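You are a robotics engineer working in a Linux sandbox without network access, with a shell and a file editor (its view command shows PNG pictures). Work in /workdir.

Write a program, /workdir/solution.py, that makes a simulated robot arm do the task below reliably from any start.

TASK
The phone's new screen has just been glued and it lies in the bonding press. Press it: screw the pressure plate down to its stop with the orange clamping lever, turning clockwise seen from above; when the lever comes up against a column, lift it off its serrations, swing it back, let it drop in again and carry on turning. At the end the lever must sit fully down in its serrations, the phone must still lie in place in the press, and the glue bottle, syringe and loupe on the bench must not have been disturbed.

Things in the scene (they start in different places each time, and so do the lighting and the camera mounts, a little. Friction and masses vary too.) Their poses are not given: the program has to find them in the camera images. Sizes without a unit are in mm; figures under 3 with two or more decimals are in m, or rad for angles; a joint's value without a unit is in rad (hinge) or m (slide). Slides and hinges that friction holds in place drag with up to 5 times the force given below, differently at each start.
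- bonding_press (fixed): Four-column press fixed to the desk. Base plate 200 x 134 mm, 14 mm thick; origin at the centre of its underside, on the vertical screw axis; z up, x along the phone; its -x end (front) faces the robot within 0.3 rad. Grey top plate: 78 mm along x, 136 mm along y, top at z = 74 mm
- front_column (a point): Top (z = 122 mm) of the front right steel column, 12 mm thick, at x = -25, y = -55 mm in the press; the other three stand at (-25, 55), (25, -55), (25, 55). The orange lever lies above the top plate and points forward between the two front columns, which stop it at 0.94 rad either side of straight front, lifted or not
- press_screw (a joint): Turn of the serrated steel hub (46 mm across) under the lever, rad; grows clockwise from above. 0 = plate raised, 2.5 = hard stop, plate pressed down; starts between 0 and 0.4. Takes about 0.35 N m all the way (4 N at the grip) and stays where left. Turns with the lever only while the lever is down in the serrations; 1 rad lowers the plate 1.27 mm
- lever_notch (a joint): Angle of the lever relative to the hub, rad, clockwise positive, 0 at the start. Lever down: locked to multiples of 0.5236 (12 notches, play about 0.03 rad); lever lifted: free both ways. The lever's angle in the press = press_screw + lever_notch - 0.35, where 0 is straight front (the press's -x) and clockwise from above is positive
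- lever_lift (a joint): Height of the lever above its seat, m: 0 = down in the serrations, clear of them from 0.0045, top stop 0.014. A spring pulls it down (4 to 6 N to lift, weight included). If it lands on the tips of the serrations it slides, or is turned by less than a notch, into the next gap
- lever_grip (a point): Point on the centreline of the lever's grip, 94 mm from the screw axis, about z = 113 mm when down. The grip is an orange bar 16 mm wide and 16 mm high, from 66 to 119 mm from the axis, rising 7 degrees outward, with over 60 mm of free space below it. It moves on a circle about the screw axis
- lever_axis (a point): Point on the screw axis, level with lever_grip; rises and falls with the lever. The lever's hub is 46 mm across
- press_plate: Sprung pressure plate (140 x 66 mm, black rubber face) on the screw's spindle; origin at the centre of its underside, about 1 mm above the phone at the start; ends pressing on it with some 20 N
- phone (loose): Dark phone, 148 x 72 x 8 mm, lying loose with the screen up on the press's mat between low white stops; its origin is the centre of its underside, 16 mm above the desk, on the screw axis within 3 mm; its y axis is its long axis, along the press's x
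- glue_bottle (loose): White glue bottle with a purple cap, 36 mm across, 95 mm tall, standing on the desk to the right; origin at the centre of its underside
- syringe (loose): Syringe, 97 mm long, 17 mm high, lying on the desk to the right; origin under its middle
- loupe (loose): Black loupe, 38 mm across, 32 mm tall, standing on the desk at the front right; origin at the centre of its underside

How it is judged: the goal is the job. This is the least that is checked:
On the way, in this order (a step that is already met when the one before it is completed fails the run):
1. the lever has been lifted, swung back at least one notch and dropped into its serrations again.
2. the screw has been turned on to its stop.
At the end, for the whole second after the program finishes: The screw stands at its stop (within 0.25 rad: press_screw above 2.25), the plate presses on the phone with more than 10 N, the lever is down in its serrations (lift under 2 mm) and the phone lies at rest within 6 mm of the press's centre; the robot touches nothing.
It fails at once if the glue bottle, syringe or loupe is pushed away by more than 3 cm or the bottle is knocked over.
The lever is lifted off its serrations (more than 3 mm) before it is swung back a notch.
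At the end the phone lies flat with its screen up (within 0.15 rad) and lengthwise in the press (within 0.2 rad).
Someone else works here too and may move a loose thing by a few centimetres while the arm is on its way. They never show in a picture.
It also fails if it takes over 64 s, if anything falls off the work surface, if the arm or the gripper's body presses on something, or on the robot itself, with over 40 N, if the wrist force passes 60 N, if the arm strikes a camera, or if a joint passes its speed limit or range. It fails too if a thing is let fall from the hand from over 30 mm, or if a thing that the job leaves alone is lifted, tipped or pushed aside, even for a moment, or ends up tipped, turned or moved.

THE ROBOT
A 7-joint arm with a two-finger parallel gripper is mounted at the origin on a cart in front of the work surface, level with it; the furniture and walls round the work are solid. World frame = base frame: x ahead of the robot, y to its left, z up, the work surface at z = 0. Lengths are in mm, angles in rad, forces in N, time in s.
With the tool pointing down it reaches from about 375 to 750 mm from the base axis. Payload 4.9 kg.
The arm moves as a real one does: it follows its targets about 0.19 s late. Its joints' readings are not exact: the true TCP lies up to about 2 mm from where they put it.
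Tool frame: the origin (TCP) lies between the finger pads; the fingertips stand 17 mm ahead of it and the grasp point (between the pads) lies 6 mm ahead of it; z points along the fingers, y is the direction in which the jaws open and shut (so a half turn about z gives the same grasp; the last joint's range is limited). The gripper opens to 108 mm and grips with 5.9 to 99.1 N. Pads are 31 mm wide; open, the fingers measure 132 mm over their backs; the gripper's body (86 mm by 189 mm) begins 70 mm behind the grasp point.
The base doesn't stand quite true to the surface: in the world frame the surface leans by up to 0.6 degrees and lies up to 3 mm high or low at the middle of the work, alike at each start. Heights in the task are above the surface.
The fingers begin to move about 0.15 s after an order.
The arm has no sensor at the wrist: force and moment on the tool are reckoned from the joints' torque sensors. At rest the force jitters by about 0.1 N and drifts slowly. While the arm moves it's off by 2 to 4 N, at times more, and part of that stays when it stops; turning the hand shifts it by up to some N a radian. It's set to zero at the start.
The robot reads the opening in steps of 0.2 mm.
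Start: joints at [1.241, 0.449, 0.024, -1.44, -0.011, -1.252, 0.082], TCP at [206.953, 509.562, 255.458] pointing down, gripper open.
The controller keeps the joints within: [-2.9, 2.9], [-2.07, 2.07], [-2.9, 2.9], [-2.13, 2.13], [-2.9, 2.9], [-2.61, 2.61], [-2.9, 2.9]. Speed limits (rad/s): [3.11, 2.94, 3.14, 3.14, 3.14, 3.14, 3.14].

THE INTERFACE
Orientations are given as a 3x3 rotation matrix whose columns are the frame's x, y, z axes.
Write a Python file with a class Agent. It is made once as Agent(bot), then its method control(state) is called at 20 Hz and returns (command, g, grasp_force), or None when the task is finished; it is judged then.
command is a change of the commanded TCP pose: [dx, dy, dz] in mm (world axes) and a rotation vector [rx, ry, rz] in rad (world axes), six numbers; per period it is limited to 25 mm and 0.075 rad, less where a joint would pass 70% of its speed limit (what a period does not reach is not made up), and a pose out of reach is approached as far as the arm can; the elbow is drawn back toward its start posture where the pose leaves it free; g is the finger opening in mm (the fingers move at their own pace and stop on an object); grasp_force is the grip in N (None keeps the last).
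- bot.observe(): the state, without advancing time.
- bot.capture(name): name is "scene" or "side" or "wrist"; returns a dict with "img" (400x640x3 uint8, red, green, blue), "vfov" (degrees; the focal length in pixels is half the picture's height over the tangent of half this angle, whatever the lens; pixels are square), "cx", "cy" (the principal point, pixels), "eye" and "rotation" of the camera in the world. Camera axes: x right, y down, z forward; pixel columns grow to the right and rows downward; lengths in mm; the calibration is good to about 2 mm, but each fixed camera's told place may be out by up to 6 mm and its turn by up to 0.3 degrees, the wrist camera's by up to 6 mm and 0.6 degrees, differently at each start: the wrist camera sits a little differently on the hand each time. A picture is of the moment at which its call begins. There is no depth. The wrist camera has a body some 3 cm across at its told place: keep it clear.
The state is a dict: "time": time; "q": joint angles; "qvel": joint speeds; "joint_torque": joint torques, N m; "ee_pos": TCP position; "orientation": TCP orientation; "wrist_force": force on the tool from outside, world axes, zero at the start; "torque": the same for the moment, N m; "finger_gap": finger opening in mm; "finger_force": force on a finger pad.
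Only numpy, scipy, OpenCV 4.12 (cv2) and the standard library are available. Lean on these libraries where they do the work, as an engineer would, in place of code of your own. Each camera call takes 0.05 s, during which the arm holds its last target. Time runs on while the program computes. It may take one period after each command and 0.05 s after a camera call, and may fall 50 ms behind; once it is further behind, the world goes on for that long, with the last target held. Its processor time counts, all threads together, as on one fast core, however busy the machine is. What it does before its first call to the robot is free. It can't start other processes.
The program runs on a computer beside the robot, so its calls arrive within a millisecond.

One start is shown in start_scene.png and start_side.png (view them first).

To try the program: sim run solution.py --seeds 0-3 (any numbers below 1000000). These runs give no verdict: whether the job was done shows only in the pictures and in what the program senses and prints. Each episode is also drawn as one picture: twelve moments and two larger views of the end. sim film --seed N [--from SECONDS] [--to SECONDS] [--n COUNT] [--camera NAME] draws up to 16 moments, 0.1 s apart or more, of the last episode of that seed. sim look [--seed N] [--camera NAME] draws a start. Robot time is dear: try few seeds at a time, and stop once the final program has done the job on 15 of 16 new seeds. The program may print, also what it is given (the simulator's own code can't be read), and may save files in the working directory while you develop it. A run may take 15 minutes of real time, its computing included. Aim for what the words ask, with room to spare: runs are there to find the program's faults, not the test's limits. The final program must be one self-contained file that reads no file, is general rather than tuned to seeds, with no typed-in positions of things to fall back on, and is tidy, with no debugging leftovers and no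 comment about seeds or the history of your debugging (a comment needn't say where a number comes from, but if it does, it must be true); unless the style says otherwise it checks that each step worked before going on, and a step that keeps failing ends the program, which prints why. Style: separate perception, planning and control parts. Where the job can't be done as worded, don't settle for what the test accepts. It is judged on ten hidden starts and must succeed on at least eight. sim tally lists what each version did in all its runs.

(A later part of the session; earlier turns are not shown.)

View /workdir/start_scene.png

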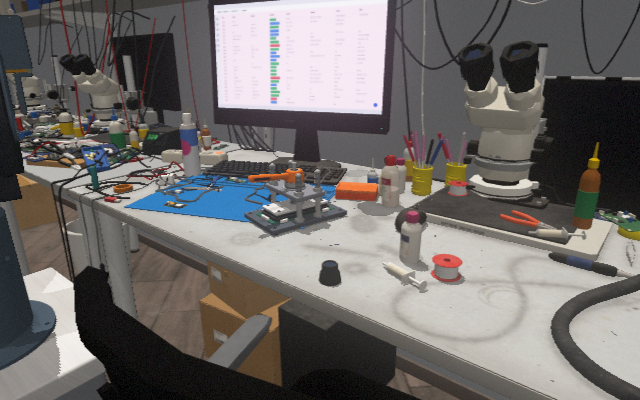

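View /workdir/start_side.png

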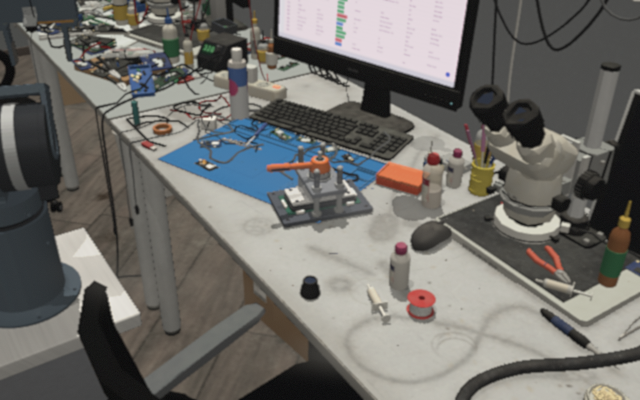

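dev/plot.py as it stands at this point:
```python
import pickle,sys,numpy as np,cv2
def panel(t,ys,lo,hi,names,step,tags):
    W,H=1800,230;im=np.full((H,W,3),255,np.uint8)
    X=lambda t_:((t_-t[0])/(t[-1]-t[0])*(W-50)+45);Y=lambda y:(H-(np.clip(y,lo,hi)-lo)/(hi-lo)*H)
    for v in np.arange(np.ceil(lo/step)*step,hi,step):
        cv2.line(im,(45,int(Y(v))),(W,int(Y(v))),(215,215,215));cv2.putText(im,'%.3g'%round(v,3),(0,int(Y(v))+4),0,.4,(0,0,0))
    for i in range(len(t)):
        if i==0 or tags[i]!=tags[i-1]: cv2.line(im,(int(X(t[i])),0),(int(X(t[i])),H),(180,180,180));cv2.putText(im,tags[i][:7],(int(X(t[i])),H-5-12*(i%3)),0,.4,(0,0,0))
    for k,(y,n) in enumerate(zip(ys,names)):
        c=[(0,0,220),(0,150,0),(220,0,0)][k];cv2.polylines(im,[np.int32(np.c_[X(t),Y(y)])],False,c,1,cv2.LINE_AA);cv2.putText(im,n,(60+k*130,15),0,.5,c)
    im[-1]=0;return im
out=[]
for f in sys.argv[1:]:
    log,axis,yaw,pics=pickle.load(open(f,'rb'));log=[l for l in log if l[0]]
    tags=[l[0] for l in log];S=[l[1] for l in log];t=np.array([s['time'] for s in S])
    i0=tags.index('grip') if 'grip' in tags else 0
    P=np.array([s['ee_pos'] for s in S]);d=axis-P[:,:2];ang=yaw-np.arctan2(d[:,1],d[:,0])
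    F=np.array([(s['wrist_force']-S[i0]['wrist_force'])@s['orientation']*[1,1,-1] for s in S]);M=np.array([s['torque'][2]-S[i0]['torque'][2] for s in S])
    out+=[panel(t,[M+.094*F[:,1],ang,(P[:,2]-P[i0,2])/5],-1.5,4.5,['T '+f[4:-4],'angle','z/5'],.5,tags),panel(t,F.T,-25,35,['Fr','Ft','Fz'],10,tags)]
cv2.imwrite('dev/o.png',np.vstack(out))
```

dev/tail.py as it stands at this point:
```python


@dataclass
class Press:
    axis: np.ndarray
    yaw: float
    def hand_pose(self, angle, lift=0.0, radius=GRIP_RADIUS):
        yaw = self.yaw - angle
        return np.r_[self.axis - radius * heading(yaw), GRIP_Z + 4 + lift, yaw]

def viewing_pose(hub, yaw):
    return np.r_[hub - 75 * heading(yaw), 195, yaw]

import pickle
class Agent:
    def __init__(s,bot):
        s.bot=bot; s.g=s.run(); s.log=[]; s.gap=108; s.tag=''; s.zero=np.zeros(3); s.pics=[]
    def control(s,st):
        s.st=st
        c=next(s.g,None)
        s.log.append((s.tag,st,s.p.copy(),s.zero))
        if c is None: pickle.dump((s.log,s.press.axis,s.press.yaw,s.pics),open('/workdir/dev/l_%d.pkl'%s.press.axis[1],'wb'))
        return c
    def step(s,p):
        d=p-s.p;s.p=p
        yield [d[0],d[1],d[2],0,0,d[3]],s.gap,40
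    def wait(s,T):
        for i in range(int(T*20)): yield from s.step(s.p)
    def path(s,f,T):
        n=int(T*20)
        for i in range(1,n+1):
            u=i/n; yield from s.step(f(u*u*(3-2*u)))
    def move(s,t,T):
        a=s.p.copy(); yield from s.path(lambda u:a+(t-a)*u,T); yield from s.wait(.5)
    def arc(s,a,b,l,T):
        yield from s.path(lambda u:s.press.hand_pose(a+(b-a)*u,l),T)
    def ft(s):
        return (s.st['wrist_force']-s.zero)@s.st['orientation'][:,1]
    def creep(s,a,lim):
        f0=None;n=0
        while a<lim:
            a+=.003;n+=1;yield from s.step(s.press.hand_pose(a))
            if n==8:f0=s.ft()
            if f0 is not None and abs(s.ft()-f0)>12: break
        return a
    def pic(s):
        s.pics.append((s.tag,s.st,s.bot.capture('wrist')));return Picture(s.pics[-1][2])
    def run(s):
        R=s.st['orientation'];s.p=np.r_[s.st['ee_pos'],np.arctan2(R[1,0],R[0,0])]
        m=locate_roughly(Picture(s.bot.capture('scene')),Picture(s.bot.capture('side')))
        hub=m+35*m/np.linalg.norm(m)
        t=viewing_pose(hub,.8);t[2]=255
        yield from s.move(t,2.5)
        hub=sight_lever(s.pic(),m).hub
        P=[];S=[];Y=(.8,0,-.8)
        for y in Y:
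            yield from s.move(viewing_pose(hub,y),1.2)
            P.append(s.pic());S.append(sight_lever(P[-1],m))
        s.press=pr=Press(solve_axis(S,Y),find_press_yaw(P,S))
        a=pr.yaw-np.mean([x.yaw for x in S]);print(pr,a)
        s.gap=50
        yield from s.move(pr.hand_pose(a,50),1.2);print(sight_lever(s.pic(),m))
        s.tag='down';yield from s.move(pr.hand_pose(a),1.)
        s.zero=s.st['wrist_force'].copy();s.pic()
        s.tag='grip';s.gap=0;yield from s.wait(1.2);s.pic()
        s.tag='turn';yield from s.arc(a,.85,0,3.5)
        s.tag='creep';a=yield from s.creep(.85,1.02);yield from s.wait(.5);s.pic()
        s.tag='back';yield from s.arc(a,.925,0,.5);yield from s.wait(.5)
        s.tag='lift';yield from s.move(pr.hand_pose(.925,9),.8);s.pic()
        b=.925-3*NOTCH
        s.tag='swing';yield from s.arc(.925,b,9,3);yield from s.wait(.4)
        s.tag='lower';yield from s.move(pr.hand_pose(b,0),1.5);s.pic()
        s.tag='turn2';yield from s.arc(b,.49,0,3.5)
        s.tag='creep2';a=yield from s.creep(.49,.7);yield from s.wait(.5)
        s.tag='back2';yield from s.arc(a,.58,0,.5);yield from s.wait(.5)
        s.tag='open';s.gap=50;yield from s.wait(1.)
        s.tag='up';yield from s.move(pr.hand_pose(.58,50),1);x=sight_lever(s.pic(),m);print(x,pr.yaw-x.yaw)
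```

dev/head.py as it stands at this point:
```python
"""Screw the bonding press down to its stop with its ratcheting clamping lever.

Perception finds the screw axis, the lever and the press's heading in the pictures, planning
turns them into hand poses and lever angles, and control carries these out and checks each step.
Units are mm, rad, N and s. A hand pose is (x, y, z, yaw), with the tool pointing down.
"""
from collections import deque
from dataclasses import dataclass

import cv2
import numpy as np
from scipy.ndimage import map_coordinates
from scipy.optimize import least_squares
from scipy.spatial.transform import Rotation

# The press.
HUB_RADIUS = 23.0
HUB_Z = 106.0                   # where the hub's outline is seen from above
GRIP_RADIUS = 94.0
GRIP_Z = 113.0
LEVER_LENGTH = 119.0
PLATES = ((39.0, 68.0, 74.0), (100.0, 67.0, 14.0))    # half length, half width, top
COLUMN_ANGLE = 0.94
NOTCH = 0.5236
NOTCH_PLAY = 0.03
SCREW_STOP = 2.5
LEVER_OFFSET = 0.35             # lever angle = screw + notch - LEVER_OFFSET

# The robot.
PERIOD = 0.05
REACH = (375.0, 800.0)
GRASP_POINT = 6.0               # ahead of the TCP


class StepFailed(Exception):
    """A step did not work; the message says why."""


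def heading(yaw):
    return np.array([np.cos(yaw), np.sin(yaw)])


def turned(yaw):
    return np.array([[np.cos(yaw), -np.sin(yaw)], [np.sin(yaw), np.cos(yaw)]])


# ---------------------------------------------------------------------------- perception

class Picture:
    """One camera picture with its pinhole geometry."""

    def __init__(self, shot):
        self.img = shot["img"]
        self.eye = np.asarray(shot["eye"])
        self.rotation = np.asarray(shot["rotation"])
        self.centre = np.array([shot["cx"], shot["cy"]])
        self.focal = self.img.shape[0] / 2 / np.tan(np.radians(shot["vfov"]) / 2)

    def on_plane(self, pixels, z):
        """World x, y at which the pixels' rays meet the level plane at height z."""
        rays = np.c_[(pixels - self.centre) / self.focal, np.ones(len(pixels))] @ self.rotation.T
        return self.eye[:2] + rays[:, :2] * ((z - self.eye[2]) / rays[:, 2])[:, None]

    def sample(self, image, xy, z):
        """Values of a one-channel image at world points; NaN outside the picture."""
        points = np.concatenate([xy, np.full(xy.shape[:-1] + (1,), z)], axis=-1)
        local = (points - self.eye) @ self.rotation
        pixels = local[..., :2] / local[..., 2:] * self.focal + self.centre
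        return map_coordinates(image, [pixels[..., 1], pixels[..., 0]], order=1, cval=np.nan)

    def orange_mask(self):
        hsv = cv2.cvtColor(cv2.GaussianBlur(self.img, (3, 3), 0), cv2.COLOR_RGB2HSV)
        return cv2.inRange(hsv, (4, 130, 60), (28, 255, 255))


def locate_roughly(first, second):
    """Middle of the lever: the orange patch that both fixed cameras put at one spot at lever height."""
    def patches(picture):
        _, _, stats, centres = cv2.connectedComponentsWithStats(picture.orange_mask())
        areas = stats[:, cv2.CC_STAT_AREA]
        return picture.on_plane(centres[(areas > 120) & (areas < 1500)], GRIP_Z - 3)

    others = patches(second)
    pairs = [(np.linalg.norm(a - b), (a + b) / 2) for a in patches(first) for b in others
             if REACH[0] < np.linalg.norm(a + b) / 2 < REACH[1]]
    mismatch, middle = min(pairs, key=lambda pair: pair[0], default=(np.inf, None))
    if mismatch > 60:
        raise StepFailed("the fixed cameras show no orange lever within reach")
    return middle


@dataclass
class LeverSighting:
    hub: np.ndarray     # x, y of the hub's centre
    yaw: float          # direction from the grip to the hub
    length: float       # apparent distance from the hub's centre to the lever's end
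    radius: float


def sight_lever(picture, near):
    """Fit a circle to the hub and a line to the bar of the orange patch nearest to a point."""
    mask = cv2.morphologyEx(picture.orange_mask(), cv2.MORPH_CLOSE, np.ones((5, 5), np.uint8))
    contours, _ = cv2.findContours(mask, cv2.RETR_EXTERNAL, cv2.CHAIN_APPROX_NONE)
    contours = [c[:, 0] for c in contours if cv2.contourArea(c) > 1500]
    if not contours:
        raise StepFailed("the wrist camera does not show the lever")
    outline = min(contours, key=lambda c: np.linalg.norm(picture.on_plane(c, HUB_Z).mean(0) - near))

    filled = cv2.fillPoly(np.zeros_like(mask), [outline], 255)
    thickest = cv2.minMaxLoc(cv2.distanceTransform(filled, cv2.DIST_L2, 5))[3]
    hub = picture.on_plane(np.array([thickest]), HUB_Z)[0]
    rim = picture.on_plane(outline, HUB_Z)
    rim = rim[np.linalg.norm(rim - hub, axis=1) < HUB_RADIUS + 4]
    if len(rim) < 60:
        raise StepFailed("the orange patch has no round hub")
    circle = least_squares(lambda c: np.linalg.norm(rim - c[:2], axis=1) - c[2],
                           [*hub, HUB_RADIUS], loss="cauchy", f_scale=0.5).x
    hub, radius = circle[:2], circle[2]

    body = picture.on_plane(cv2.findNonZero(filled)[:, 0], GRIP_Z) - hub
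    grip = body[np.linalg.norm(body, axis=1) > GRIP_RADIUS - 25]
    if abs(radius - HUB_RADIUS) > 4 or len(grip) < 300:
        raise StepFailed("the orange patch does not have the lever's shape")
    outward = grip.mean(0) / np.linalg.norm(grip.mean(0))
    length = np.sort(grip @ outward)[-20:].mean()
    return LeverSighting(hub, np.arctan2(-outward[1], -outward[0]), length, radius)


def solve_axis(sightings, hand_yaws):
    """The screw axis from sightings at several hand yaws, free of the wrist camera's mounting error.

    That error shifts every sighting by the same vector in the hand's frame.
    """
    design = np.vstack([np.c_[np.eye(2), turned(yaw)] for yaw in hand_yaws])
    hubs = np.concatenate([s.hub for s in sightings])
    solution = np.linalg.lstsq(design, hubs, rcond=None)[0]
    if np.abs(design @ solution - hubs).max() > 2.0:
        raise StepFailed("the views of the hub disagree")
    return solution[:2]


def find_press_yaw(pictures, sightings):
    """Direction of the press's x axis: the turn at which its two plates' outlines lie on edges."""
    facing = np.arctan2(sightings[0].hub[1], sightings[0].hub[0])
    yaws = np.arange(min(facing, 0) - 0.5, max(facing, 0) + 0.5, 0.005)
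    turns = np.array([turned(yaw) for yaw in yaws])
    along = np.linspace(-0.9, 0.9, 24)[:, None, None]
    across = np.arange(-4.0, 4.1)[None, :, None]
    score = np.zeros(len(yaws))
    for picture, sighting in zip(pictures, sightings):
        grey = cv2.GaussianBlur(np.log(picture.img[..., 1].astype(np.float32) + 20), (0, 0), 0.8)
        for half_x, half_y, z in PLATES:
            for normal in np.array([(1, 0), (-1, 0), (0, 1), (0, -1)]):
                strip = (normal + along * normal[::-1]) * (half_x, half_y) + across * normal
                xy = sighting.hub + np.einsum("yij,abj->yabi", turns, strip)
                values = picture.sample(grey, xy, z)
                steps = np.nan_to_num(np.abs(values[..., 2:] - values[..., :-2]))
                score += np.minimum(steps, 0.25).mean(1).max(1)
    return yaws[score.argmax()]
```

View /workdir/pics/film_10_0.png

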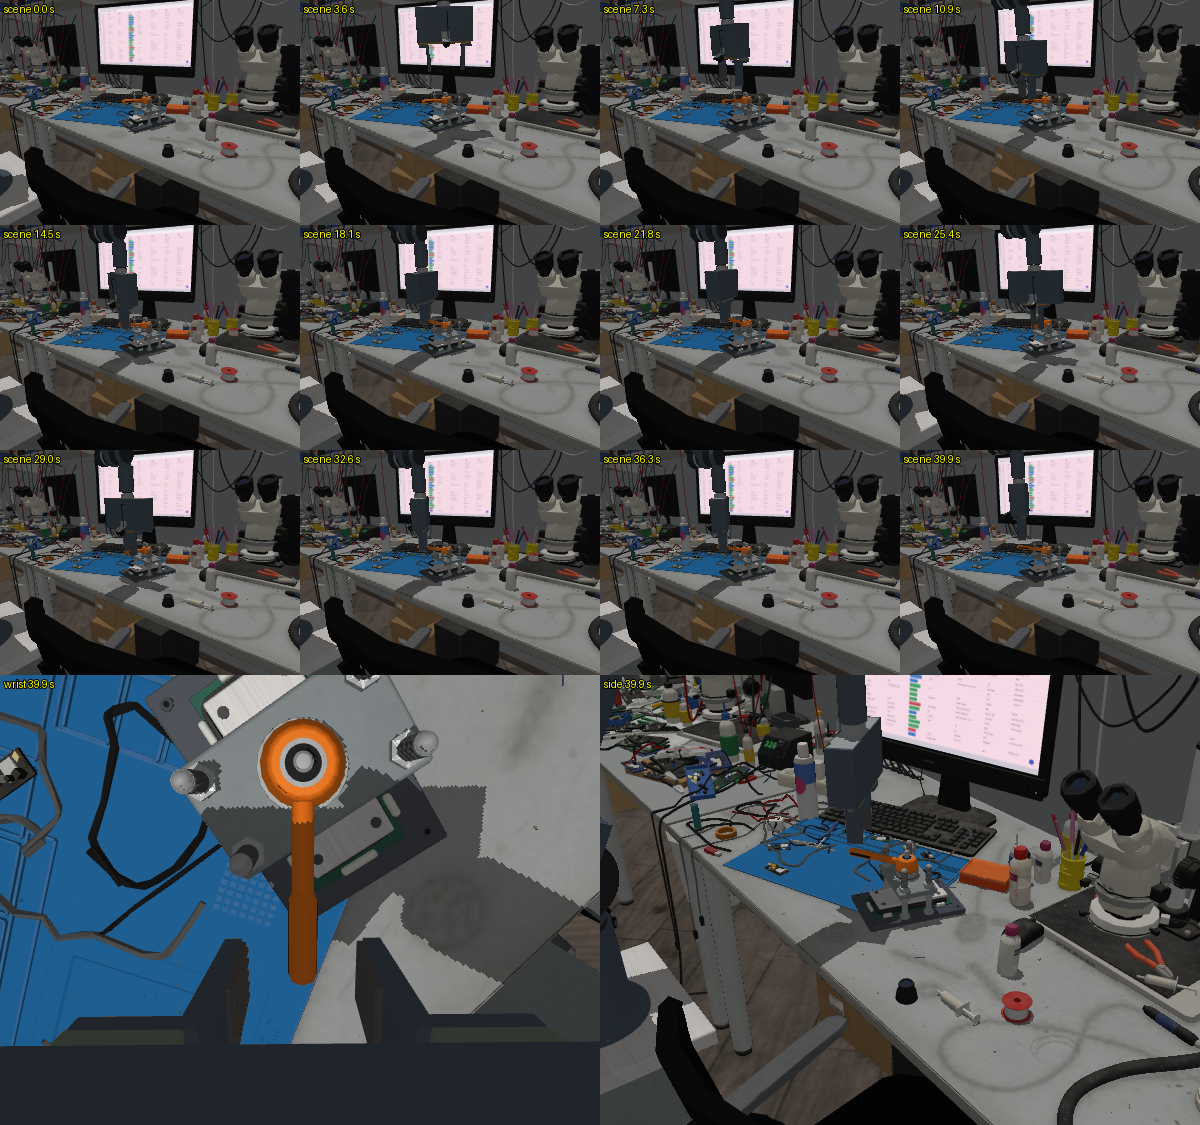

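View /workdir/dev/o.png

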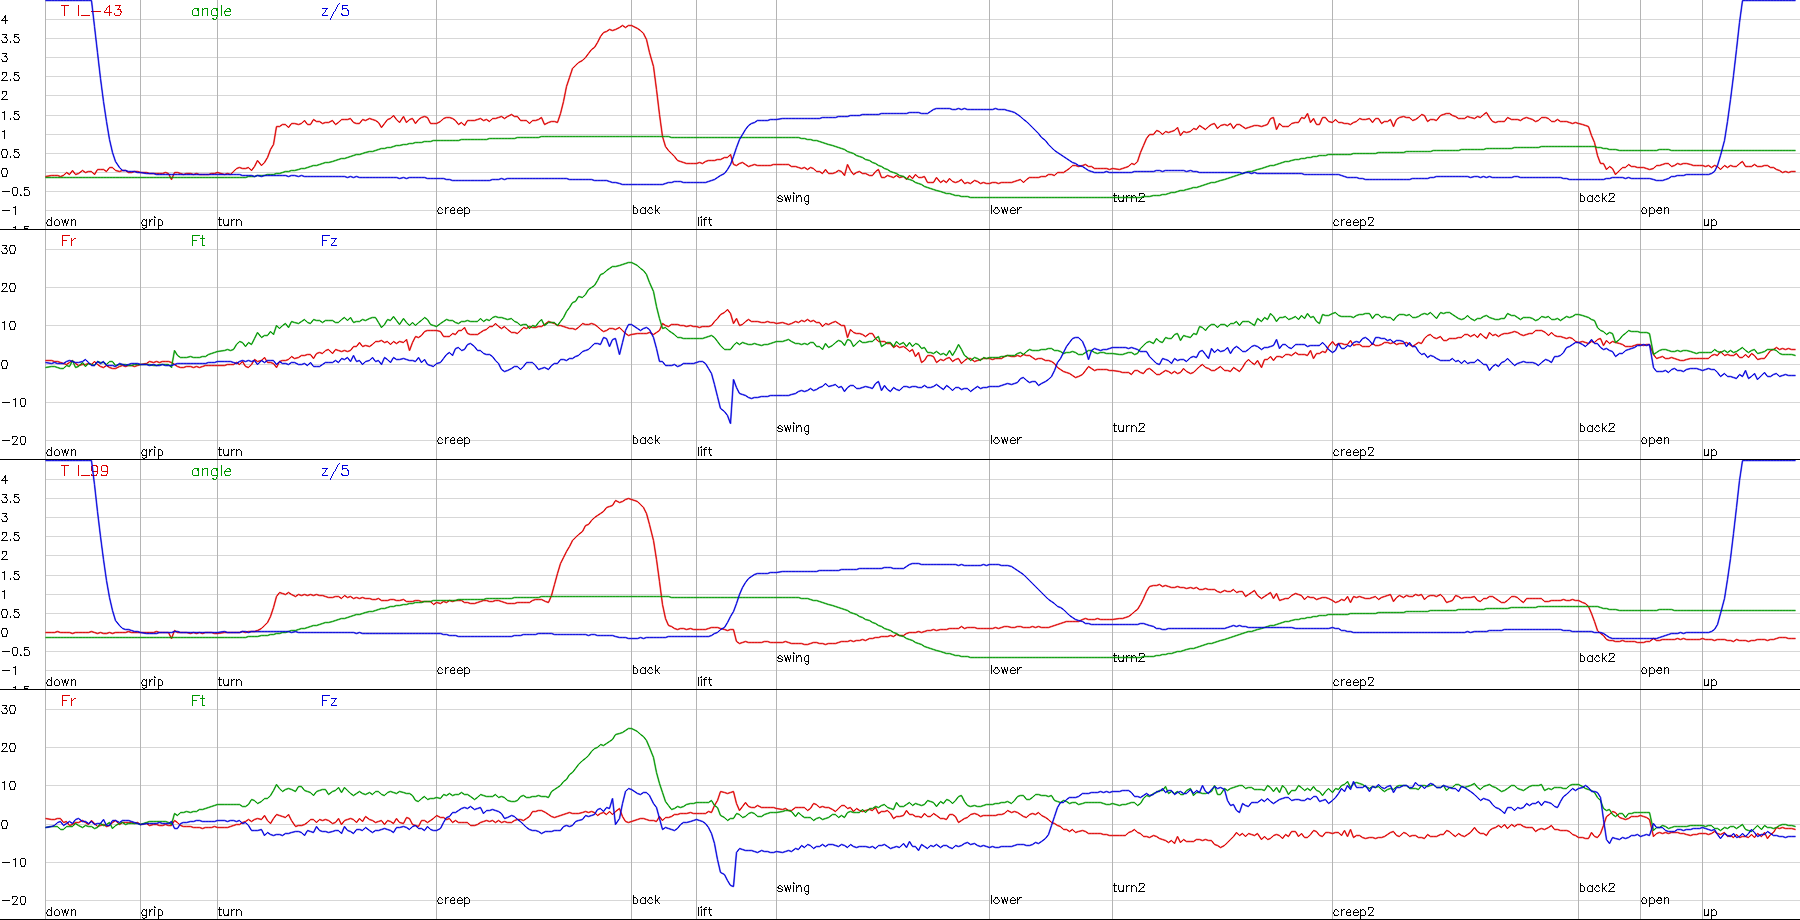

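```bash
cd /workdir; python3 - <<'E'
import re
s=open('dev/tail.py').read()
s=s.replace("return (s.st['wrist_force']-s.zero)@s.st['orientation'][:,1]","return .094*(s.st['wrist_force']-s.zero)@s.st['orientation'][:,1]+s.st['torque'][2]")
s=s.replace("abs(s.ft()-f0)>12","s.ft()-f0>1.0").replace(".925",".86").replace("creep(.49,.7)","creep(.55,.9)").replace("arc(b,.49","arc(b,.55").replace("s.tag='back2';yield from s.arc(a,.58,0,.5)","s.tag='back2';yield from s.arc(a,.6,0,1.5)").replace("hand_pose(.58","hand_pose(.6")
open('dev/tail.py','w').write(s)
E
cat dev/head.py dev/tail.py > dev/p2.py; sim run dev/p2.py --seeds 2-3;python3 dev/plot.py dev/l_-3*.pkl dev/l_-5*.pkl
python3 - <<'E'
import pickle,glob,numpy as np
for f in glob.glob('dev/l_*.pkl'):
    log,axis,yaw,pics=pickle.load(open(f,'rb'));print(f)
    for tg,sl in (('turn',slice(0,26,2)),('turn2',slice(0,22,2)),('creep2',slice(-24,None,2)),('back2',slice(0,30,2))):
        o=[]
        for tag,s,p,z in [l for l in log if l[0]==tg][sl]:
            d=axis-s['ee_pos'][:2];o.append('%.3f:%.2f'%(yaw-np.arctan2(d[1],d[0]),.094*(s['wrist_force']-z)@s['orientation'][:,1]+s['torque'][2]))
        print(' ',tg,*o)
E
```

View /workdir/dev/o.png

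```text
seed 2: ran (39.51 s, 0.16 s of it while the program computed)
  peaks (forces smoothed over 0.04 s; joint_speed as a share of its limit): {'wrist_N': 15.54, 'joint_speed': 0.33}
  printed:
    Press(axis=array([598.28096271, -37.97416133]), yaw=np.float64(-0.2633230017571322)) -0.23976729424974896
    LeverSighting(hub=array([592.09917183, -40.86452295]), yaw=np.float64(-0.019387674954338636), length=np.float64(118.93240492079693), radius=np.float64(21.32439577482632))
    LeverSighting(hub=array([591.69307402, -35.29606748]), yaw=np.float64(-0.8748117057390918), length=np.float64(119.27779539201231), radius=np.float64(21.307964301832946)) 0.6114887039819596
seed 3: ran (39.77 s, 0.12 s of it while the program computed)
  peaks (forces smoothed over 0.04 s; joint_speed as a share of its limit): {'wrist_N': 14.99, 'joint_speed': 0.35}
  printed:
    Press(axis=array([589.38011952, -50.85955067]), yaw=np.float64(0.04166590340213594)) -0.05311532925398599
    LeverSighting(hub=array([587.89810416, -52.12115148]), yaw=np.float64(0.09841035281088056), length=np.float64(120.50624462693426), radius=np.float64(21.448833990858258))
    LeverSighting(hub=array([587.26246775, -50.93194249]), yaw=np.float64(-0.5656938040116514), length=np.float64(121.05381853280622), radius=np.float64(21.431682308640816)) 0.6073597074137873
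seed 2 drawn, picture: /workdir/pics/film_12_2.png
seed 3 drawn, picture: /workdir/pics/film_12_3.png
2 run
dev/l_-37.pkl
  turn -0.243:-0.05 -0.242:-0.07 -0.241:-0.07 -0.238:0.04 -0.228:-0.12 -0.215:0.01 -0.198:0.17 -0.177:0.42 -0.154:0.77 -0.125:0.77 -0.094:0.72 -0.059:0.61 -0.022:0.57
  turn2 -0.713:-0.11 -0.714:-0.12 -0.713:-0.10 -0.707:-0.12 -0.696:-0.02 -0.682:-0.01 -0.663:0.42 -0.640:0.57 -0.611:0.69 -0.578:0.76 -0.541:0.69
  creep2 0.658:0.91 0.664:1.05 0.669:1.13 0.674:1.24 0.679:1.28 0.684:1.48 0.690:1.65 0.695:1.87 0.700:2.05 0.703:1.95 0.704:1.95 0.705:1.90
  back2 0.706:1.95 0.706:1.88 0.705:1.84 0.703:1.78 0.699:1.43 0.693:1.33 0.686:1.04 0.677:0.75 0.666:0.57 0.656:0.34 0.645:0.09 0.635:0.02 0.624:-0.01 0.615:-0.17 0.607:-0.10
dev/l_99.pkl
  turn -0.135:-0.04 -0.135:-0.03 -0.134:-0.02 -0.130:-0.02 -0.121:-0.02 -0.110:0.00 -0.094:0.02 -0.076:0.15 -0.054:0.39 -0.032:0.92 -0.005:0.99 0.026:1.02 0.059:0.91
  turn2 -0.656:0.33 -0.656:0.34 -0.655:0.40 -0.650:0.52 -0.643:0.71 -0.631:1.05 -0.615:1.21 -0.592:1.22 -0.566:1.20 -0.536:1.15 -0.503:1.18
  creep2 0.634:0.75 0.639:0.91 0.646:0.89 0.651:0.75 0.657:0.86 0.663:0.85 0.669:0.87 0.675:0.78 0.681:0.82 0.684:0.81 0.686:0.81 0.687:0.84
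  back2 0.688:0.81 0.687:0.72 0.682:0.47 0.666:0.02 0.638:-0.10 0.609:-0.22 0.588:-0.26 0.578:-0.24 0.575:-0.25 0.573:-0.26
dev/l_-43.pkl
  turn -0.131:-0.30 -0.131:-0.32 -0.131:-0.27 -0.125:-0.17 -0.118:-0.19 -0.106:-0.24 -0.091:0.01 -0.073:-0.04 -0.052:0.31 -0.029:0.90 -0.002:0.95 0.029:0.89 0.062:0.99
  turn2 -0.653:-0.19 -0.654:-0.18 -0.652:-0.13 -0.648:-0.08 -0.640:0.22 -0.628:0.59 -0.611:0.69 -0.589:0.77 -0.562:0.77 -0.532:0.77 -0.498:0.89
  creep2 0.632:1.03 0.638:1.10 0.643:1.08 0.649:1.13 0.655:1.12 0.661:1.05 0.667:1.14 0.674:1.12 0.679:1.04 0.682:1.03 0.684:1.04 0.685:0.99
  back2 0.686:0.99 0.685:0.93 0.680:0.68 0.664:0.15 0.637:-0.05 0.609:-0.13 0.587:-0.34 0.578:-0.17 0.574:-0.09 0.573:-0.13
dev/l_-50.pkl
  turn -0.056:-0.08 -0.056:-0.08 -0.056:-0.08 -0.052:-0.06 -0.044:-0.04 -0.033:-0.03 -0.018:0.04 -0.001:0.15 0.018:0.35 0.041:0.59 0.066:0.57 0.096:0.53 0.126:0.62
  turn2 -0.715:-0.04 -0.715:-0.04 -0.714:0.00 -0.709:0.04 -0.700:0.02 -0.685:0.08 -0.665:0.13 -0.642:0.39 -0.613:0.69 -0.580:0.66 -0.543:0.69
  creep2 0.671:0.74 0.677:0.87 0.682:0.96 0.687:1.07 0.692:1.19 0.697:1.35 0.702:1.52 0.708:1.74 0.713:1.79 0.715:1.80 0.717:1.79 0.718:1.79
  back2 0.719:1.75 0.718:1.74 0.718:1.64 0.716:1.52 0.712:1.34 0.705:1.09 0.697:0.86 0.686:0.65 0.676:0.41 0.664:0.17 0.652:0.09 0.640:0.01 0.628:-0.09 0.618:-0.15 0.610:-0.11
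```

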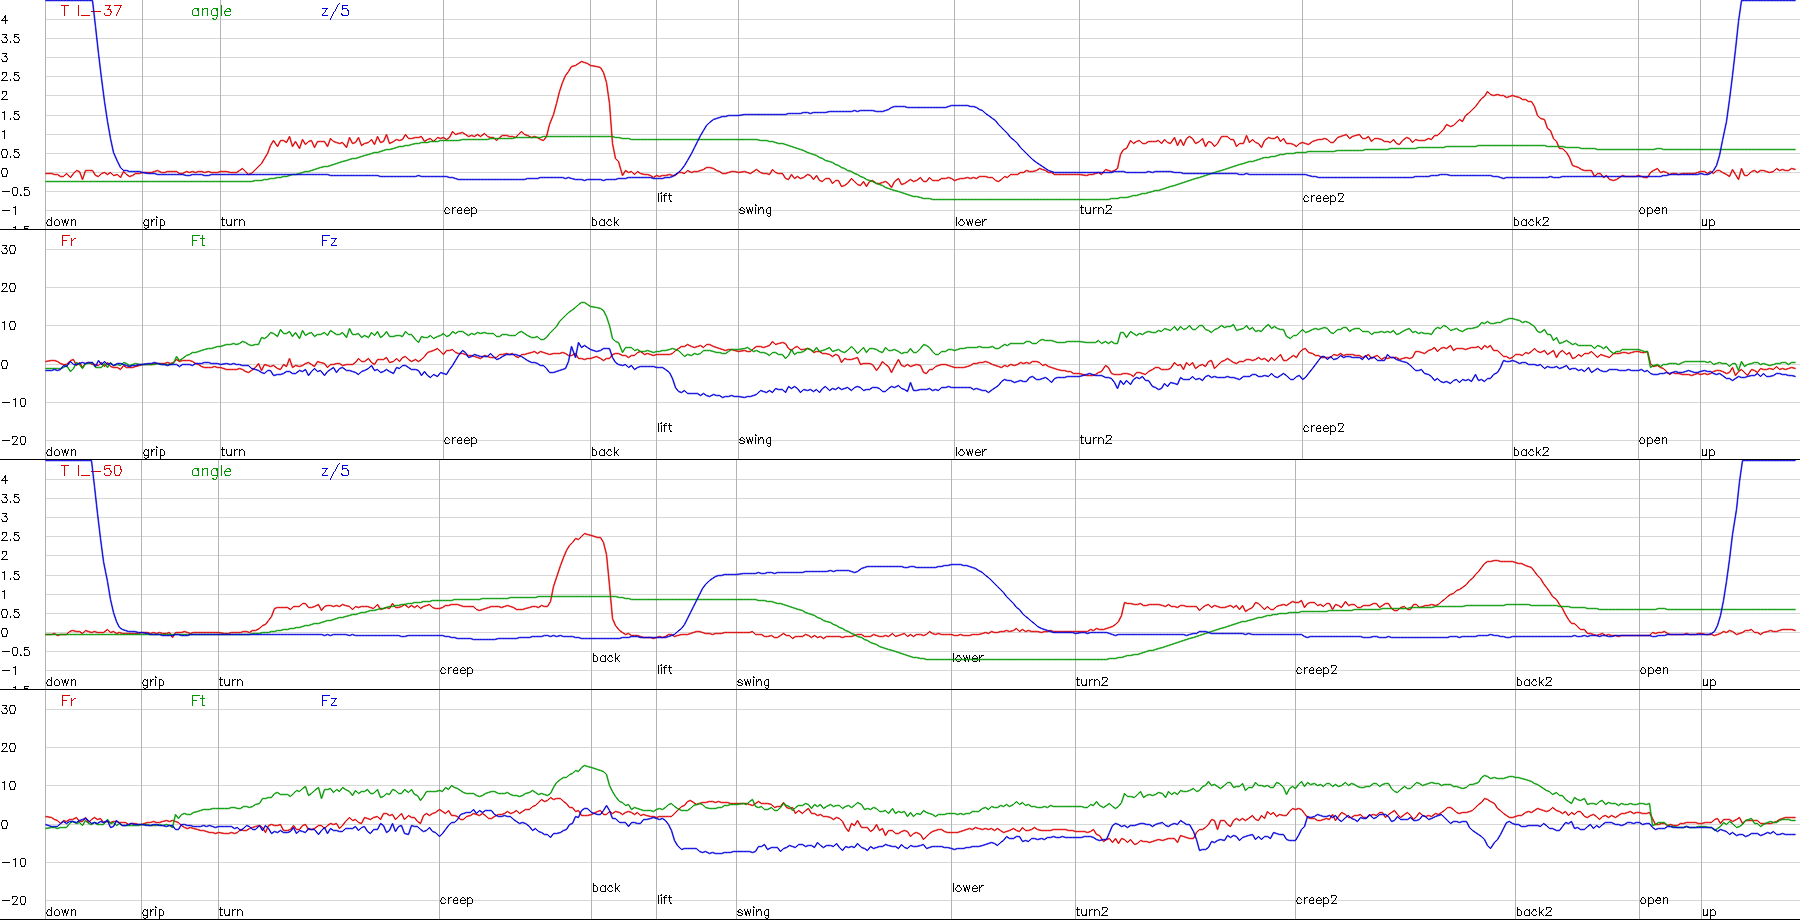

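```bash
cd /workdir; cat > dev/v4.py <<'E'
import sys,pickle,glob;sys.path.insert(0,'dev')
exec(open('dev/head.py').read().replace('len(grip) < 300','len(grip)<1'))
rows=[]
for f in sorted(glob.glob('dev/l_*.pkl')):
    log,axis,yaw,pics=pickle.load(open(f,'rb'));r=[];r0=None
    for tag,st,c in pics[4:]:
        p=Picture(c);s=sight_lever(p,axis)
        if tag=='grip':r0=s.radius
        print(f,tag,'%.2f %.2f z %.1f'%(s.radius,s.length,st['ee_pos'][2]),r0 and round((p.eye[2]-HUB_Z)*(1-r0/s.radius),1))
        if tag in('grip','lift','lower'):r.append(c['img'][:,:,::-1])
    rows.append(np.hstack(r))
cv2.imwrite('dev/o.png',np.vstack(rows))
E
python3 dev/v4.py
```

View /workdir/dev/o.png

```text
dev/l_-37.pkl  21.32 118.93 z 167.5 None
dev/l_-37.pkl down 21.19 120.16 z 117.6 None
dev/l_-37.pkl grip 21.18 120.18 z 117.3 0.0
dev/l_-37.pkl creep 21.19 120.02 z 116.6 0.1
dev/l_-37.pkl lift 22.12 125.18 z 125.1 8.1
dev/l_-37.pkl lower 21.17 119.86 z 117.5 -0.1
dev/l_-37.pkl up 21.31 119.28 z 167.2 1.4
dev/l_-43.pkl  21.51 120.10 z 167.3 None
dev/l_-43.pkl down 21.40 121.75 z 117.6 None
dev/l_-43.pkl grip 21.40 121.75 z 117.3 0.0
dev/l_-43.pkl creep 21.38 121.00 z 116.0 -0.2
dev/l_-43.pkl lift 22.16 125.38 z 124.5 6.5
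dev/l_-43.pkl lower 21.40 121.75 z 117.6 -0.0
dev/l_-43.pkl up 21.44 119.70 z 167.1 0.4
dev/l_-50.pkl  21.45 120.51 z 167.6 None
dev/l_-50.pkl down 21.43 122.02 z 117.6 None
dev/l_-50.pkl grip 21.44 121.77 z 117.3 0.0
dev/l_-50.pkl creep 21.40 122.25 z 116.8 -0.4
dev/l_-50.pkl lift 22.34 127.71 z 125.2 7.7
dev/l_-50.pkl lower 21.56 121.61 z 117.5 1.0
dev/l_-50.pkl up 21.43 121.05 z 167.2 -0.1
dev/l_99.pkl  21.36 119.72 z 167.7 None
dev/l_99.pkl down 21.31 121.01 z 117.4 None
dev/l_99.pkl grip 21.32 121.04 z 117.5 0.0
dev/l_99.pkl creep 21.28 120.98 z 116.7 -0.3
dev/l_99.pkl lift 22.00 124.75 z 125.2 5.9
dev/l_99.pkl lower 21.48 121.86 z 118.4 1.4
dev/l_99.pkl up 21.36 120.06 z 167.2 0.4
```

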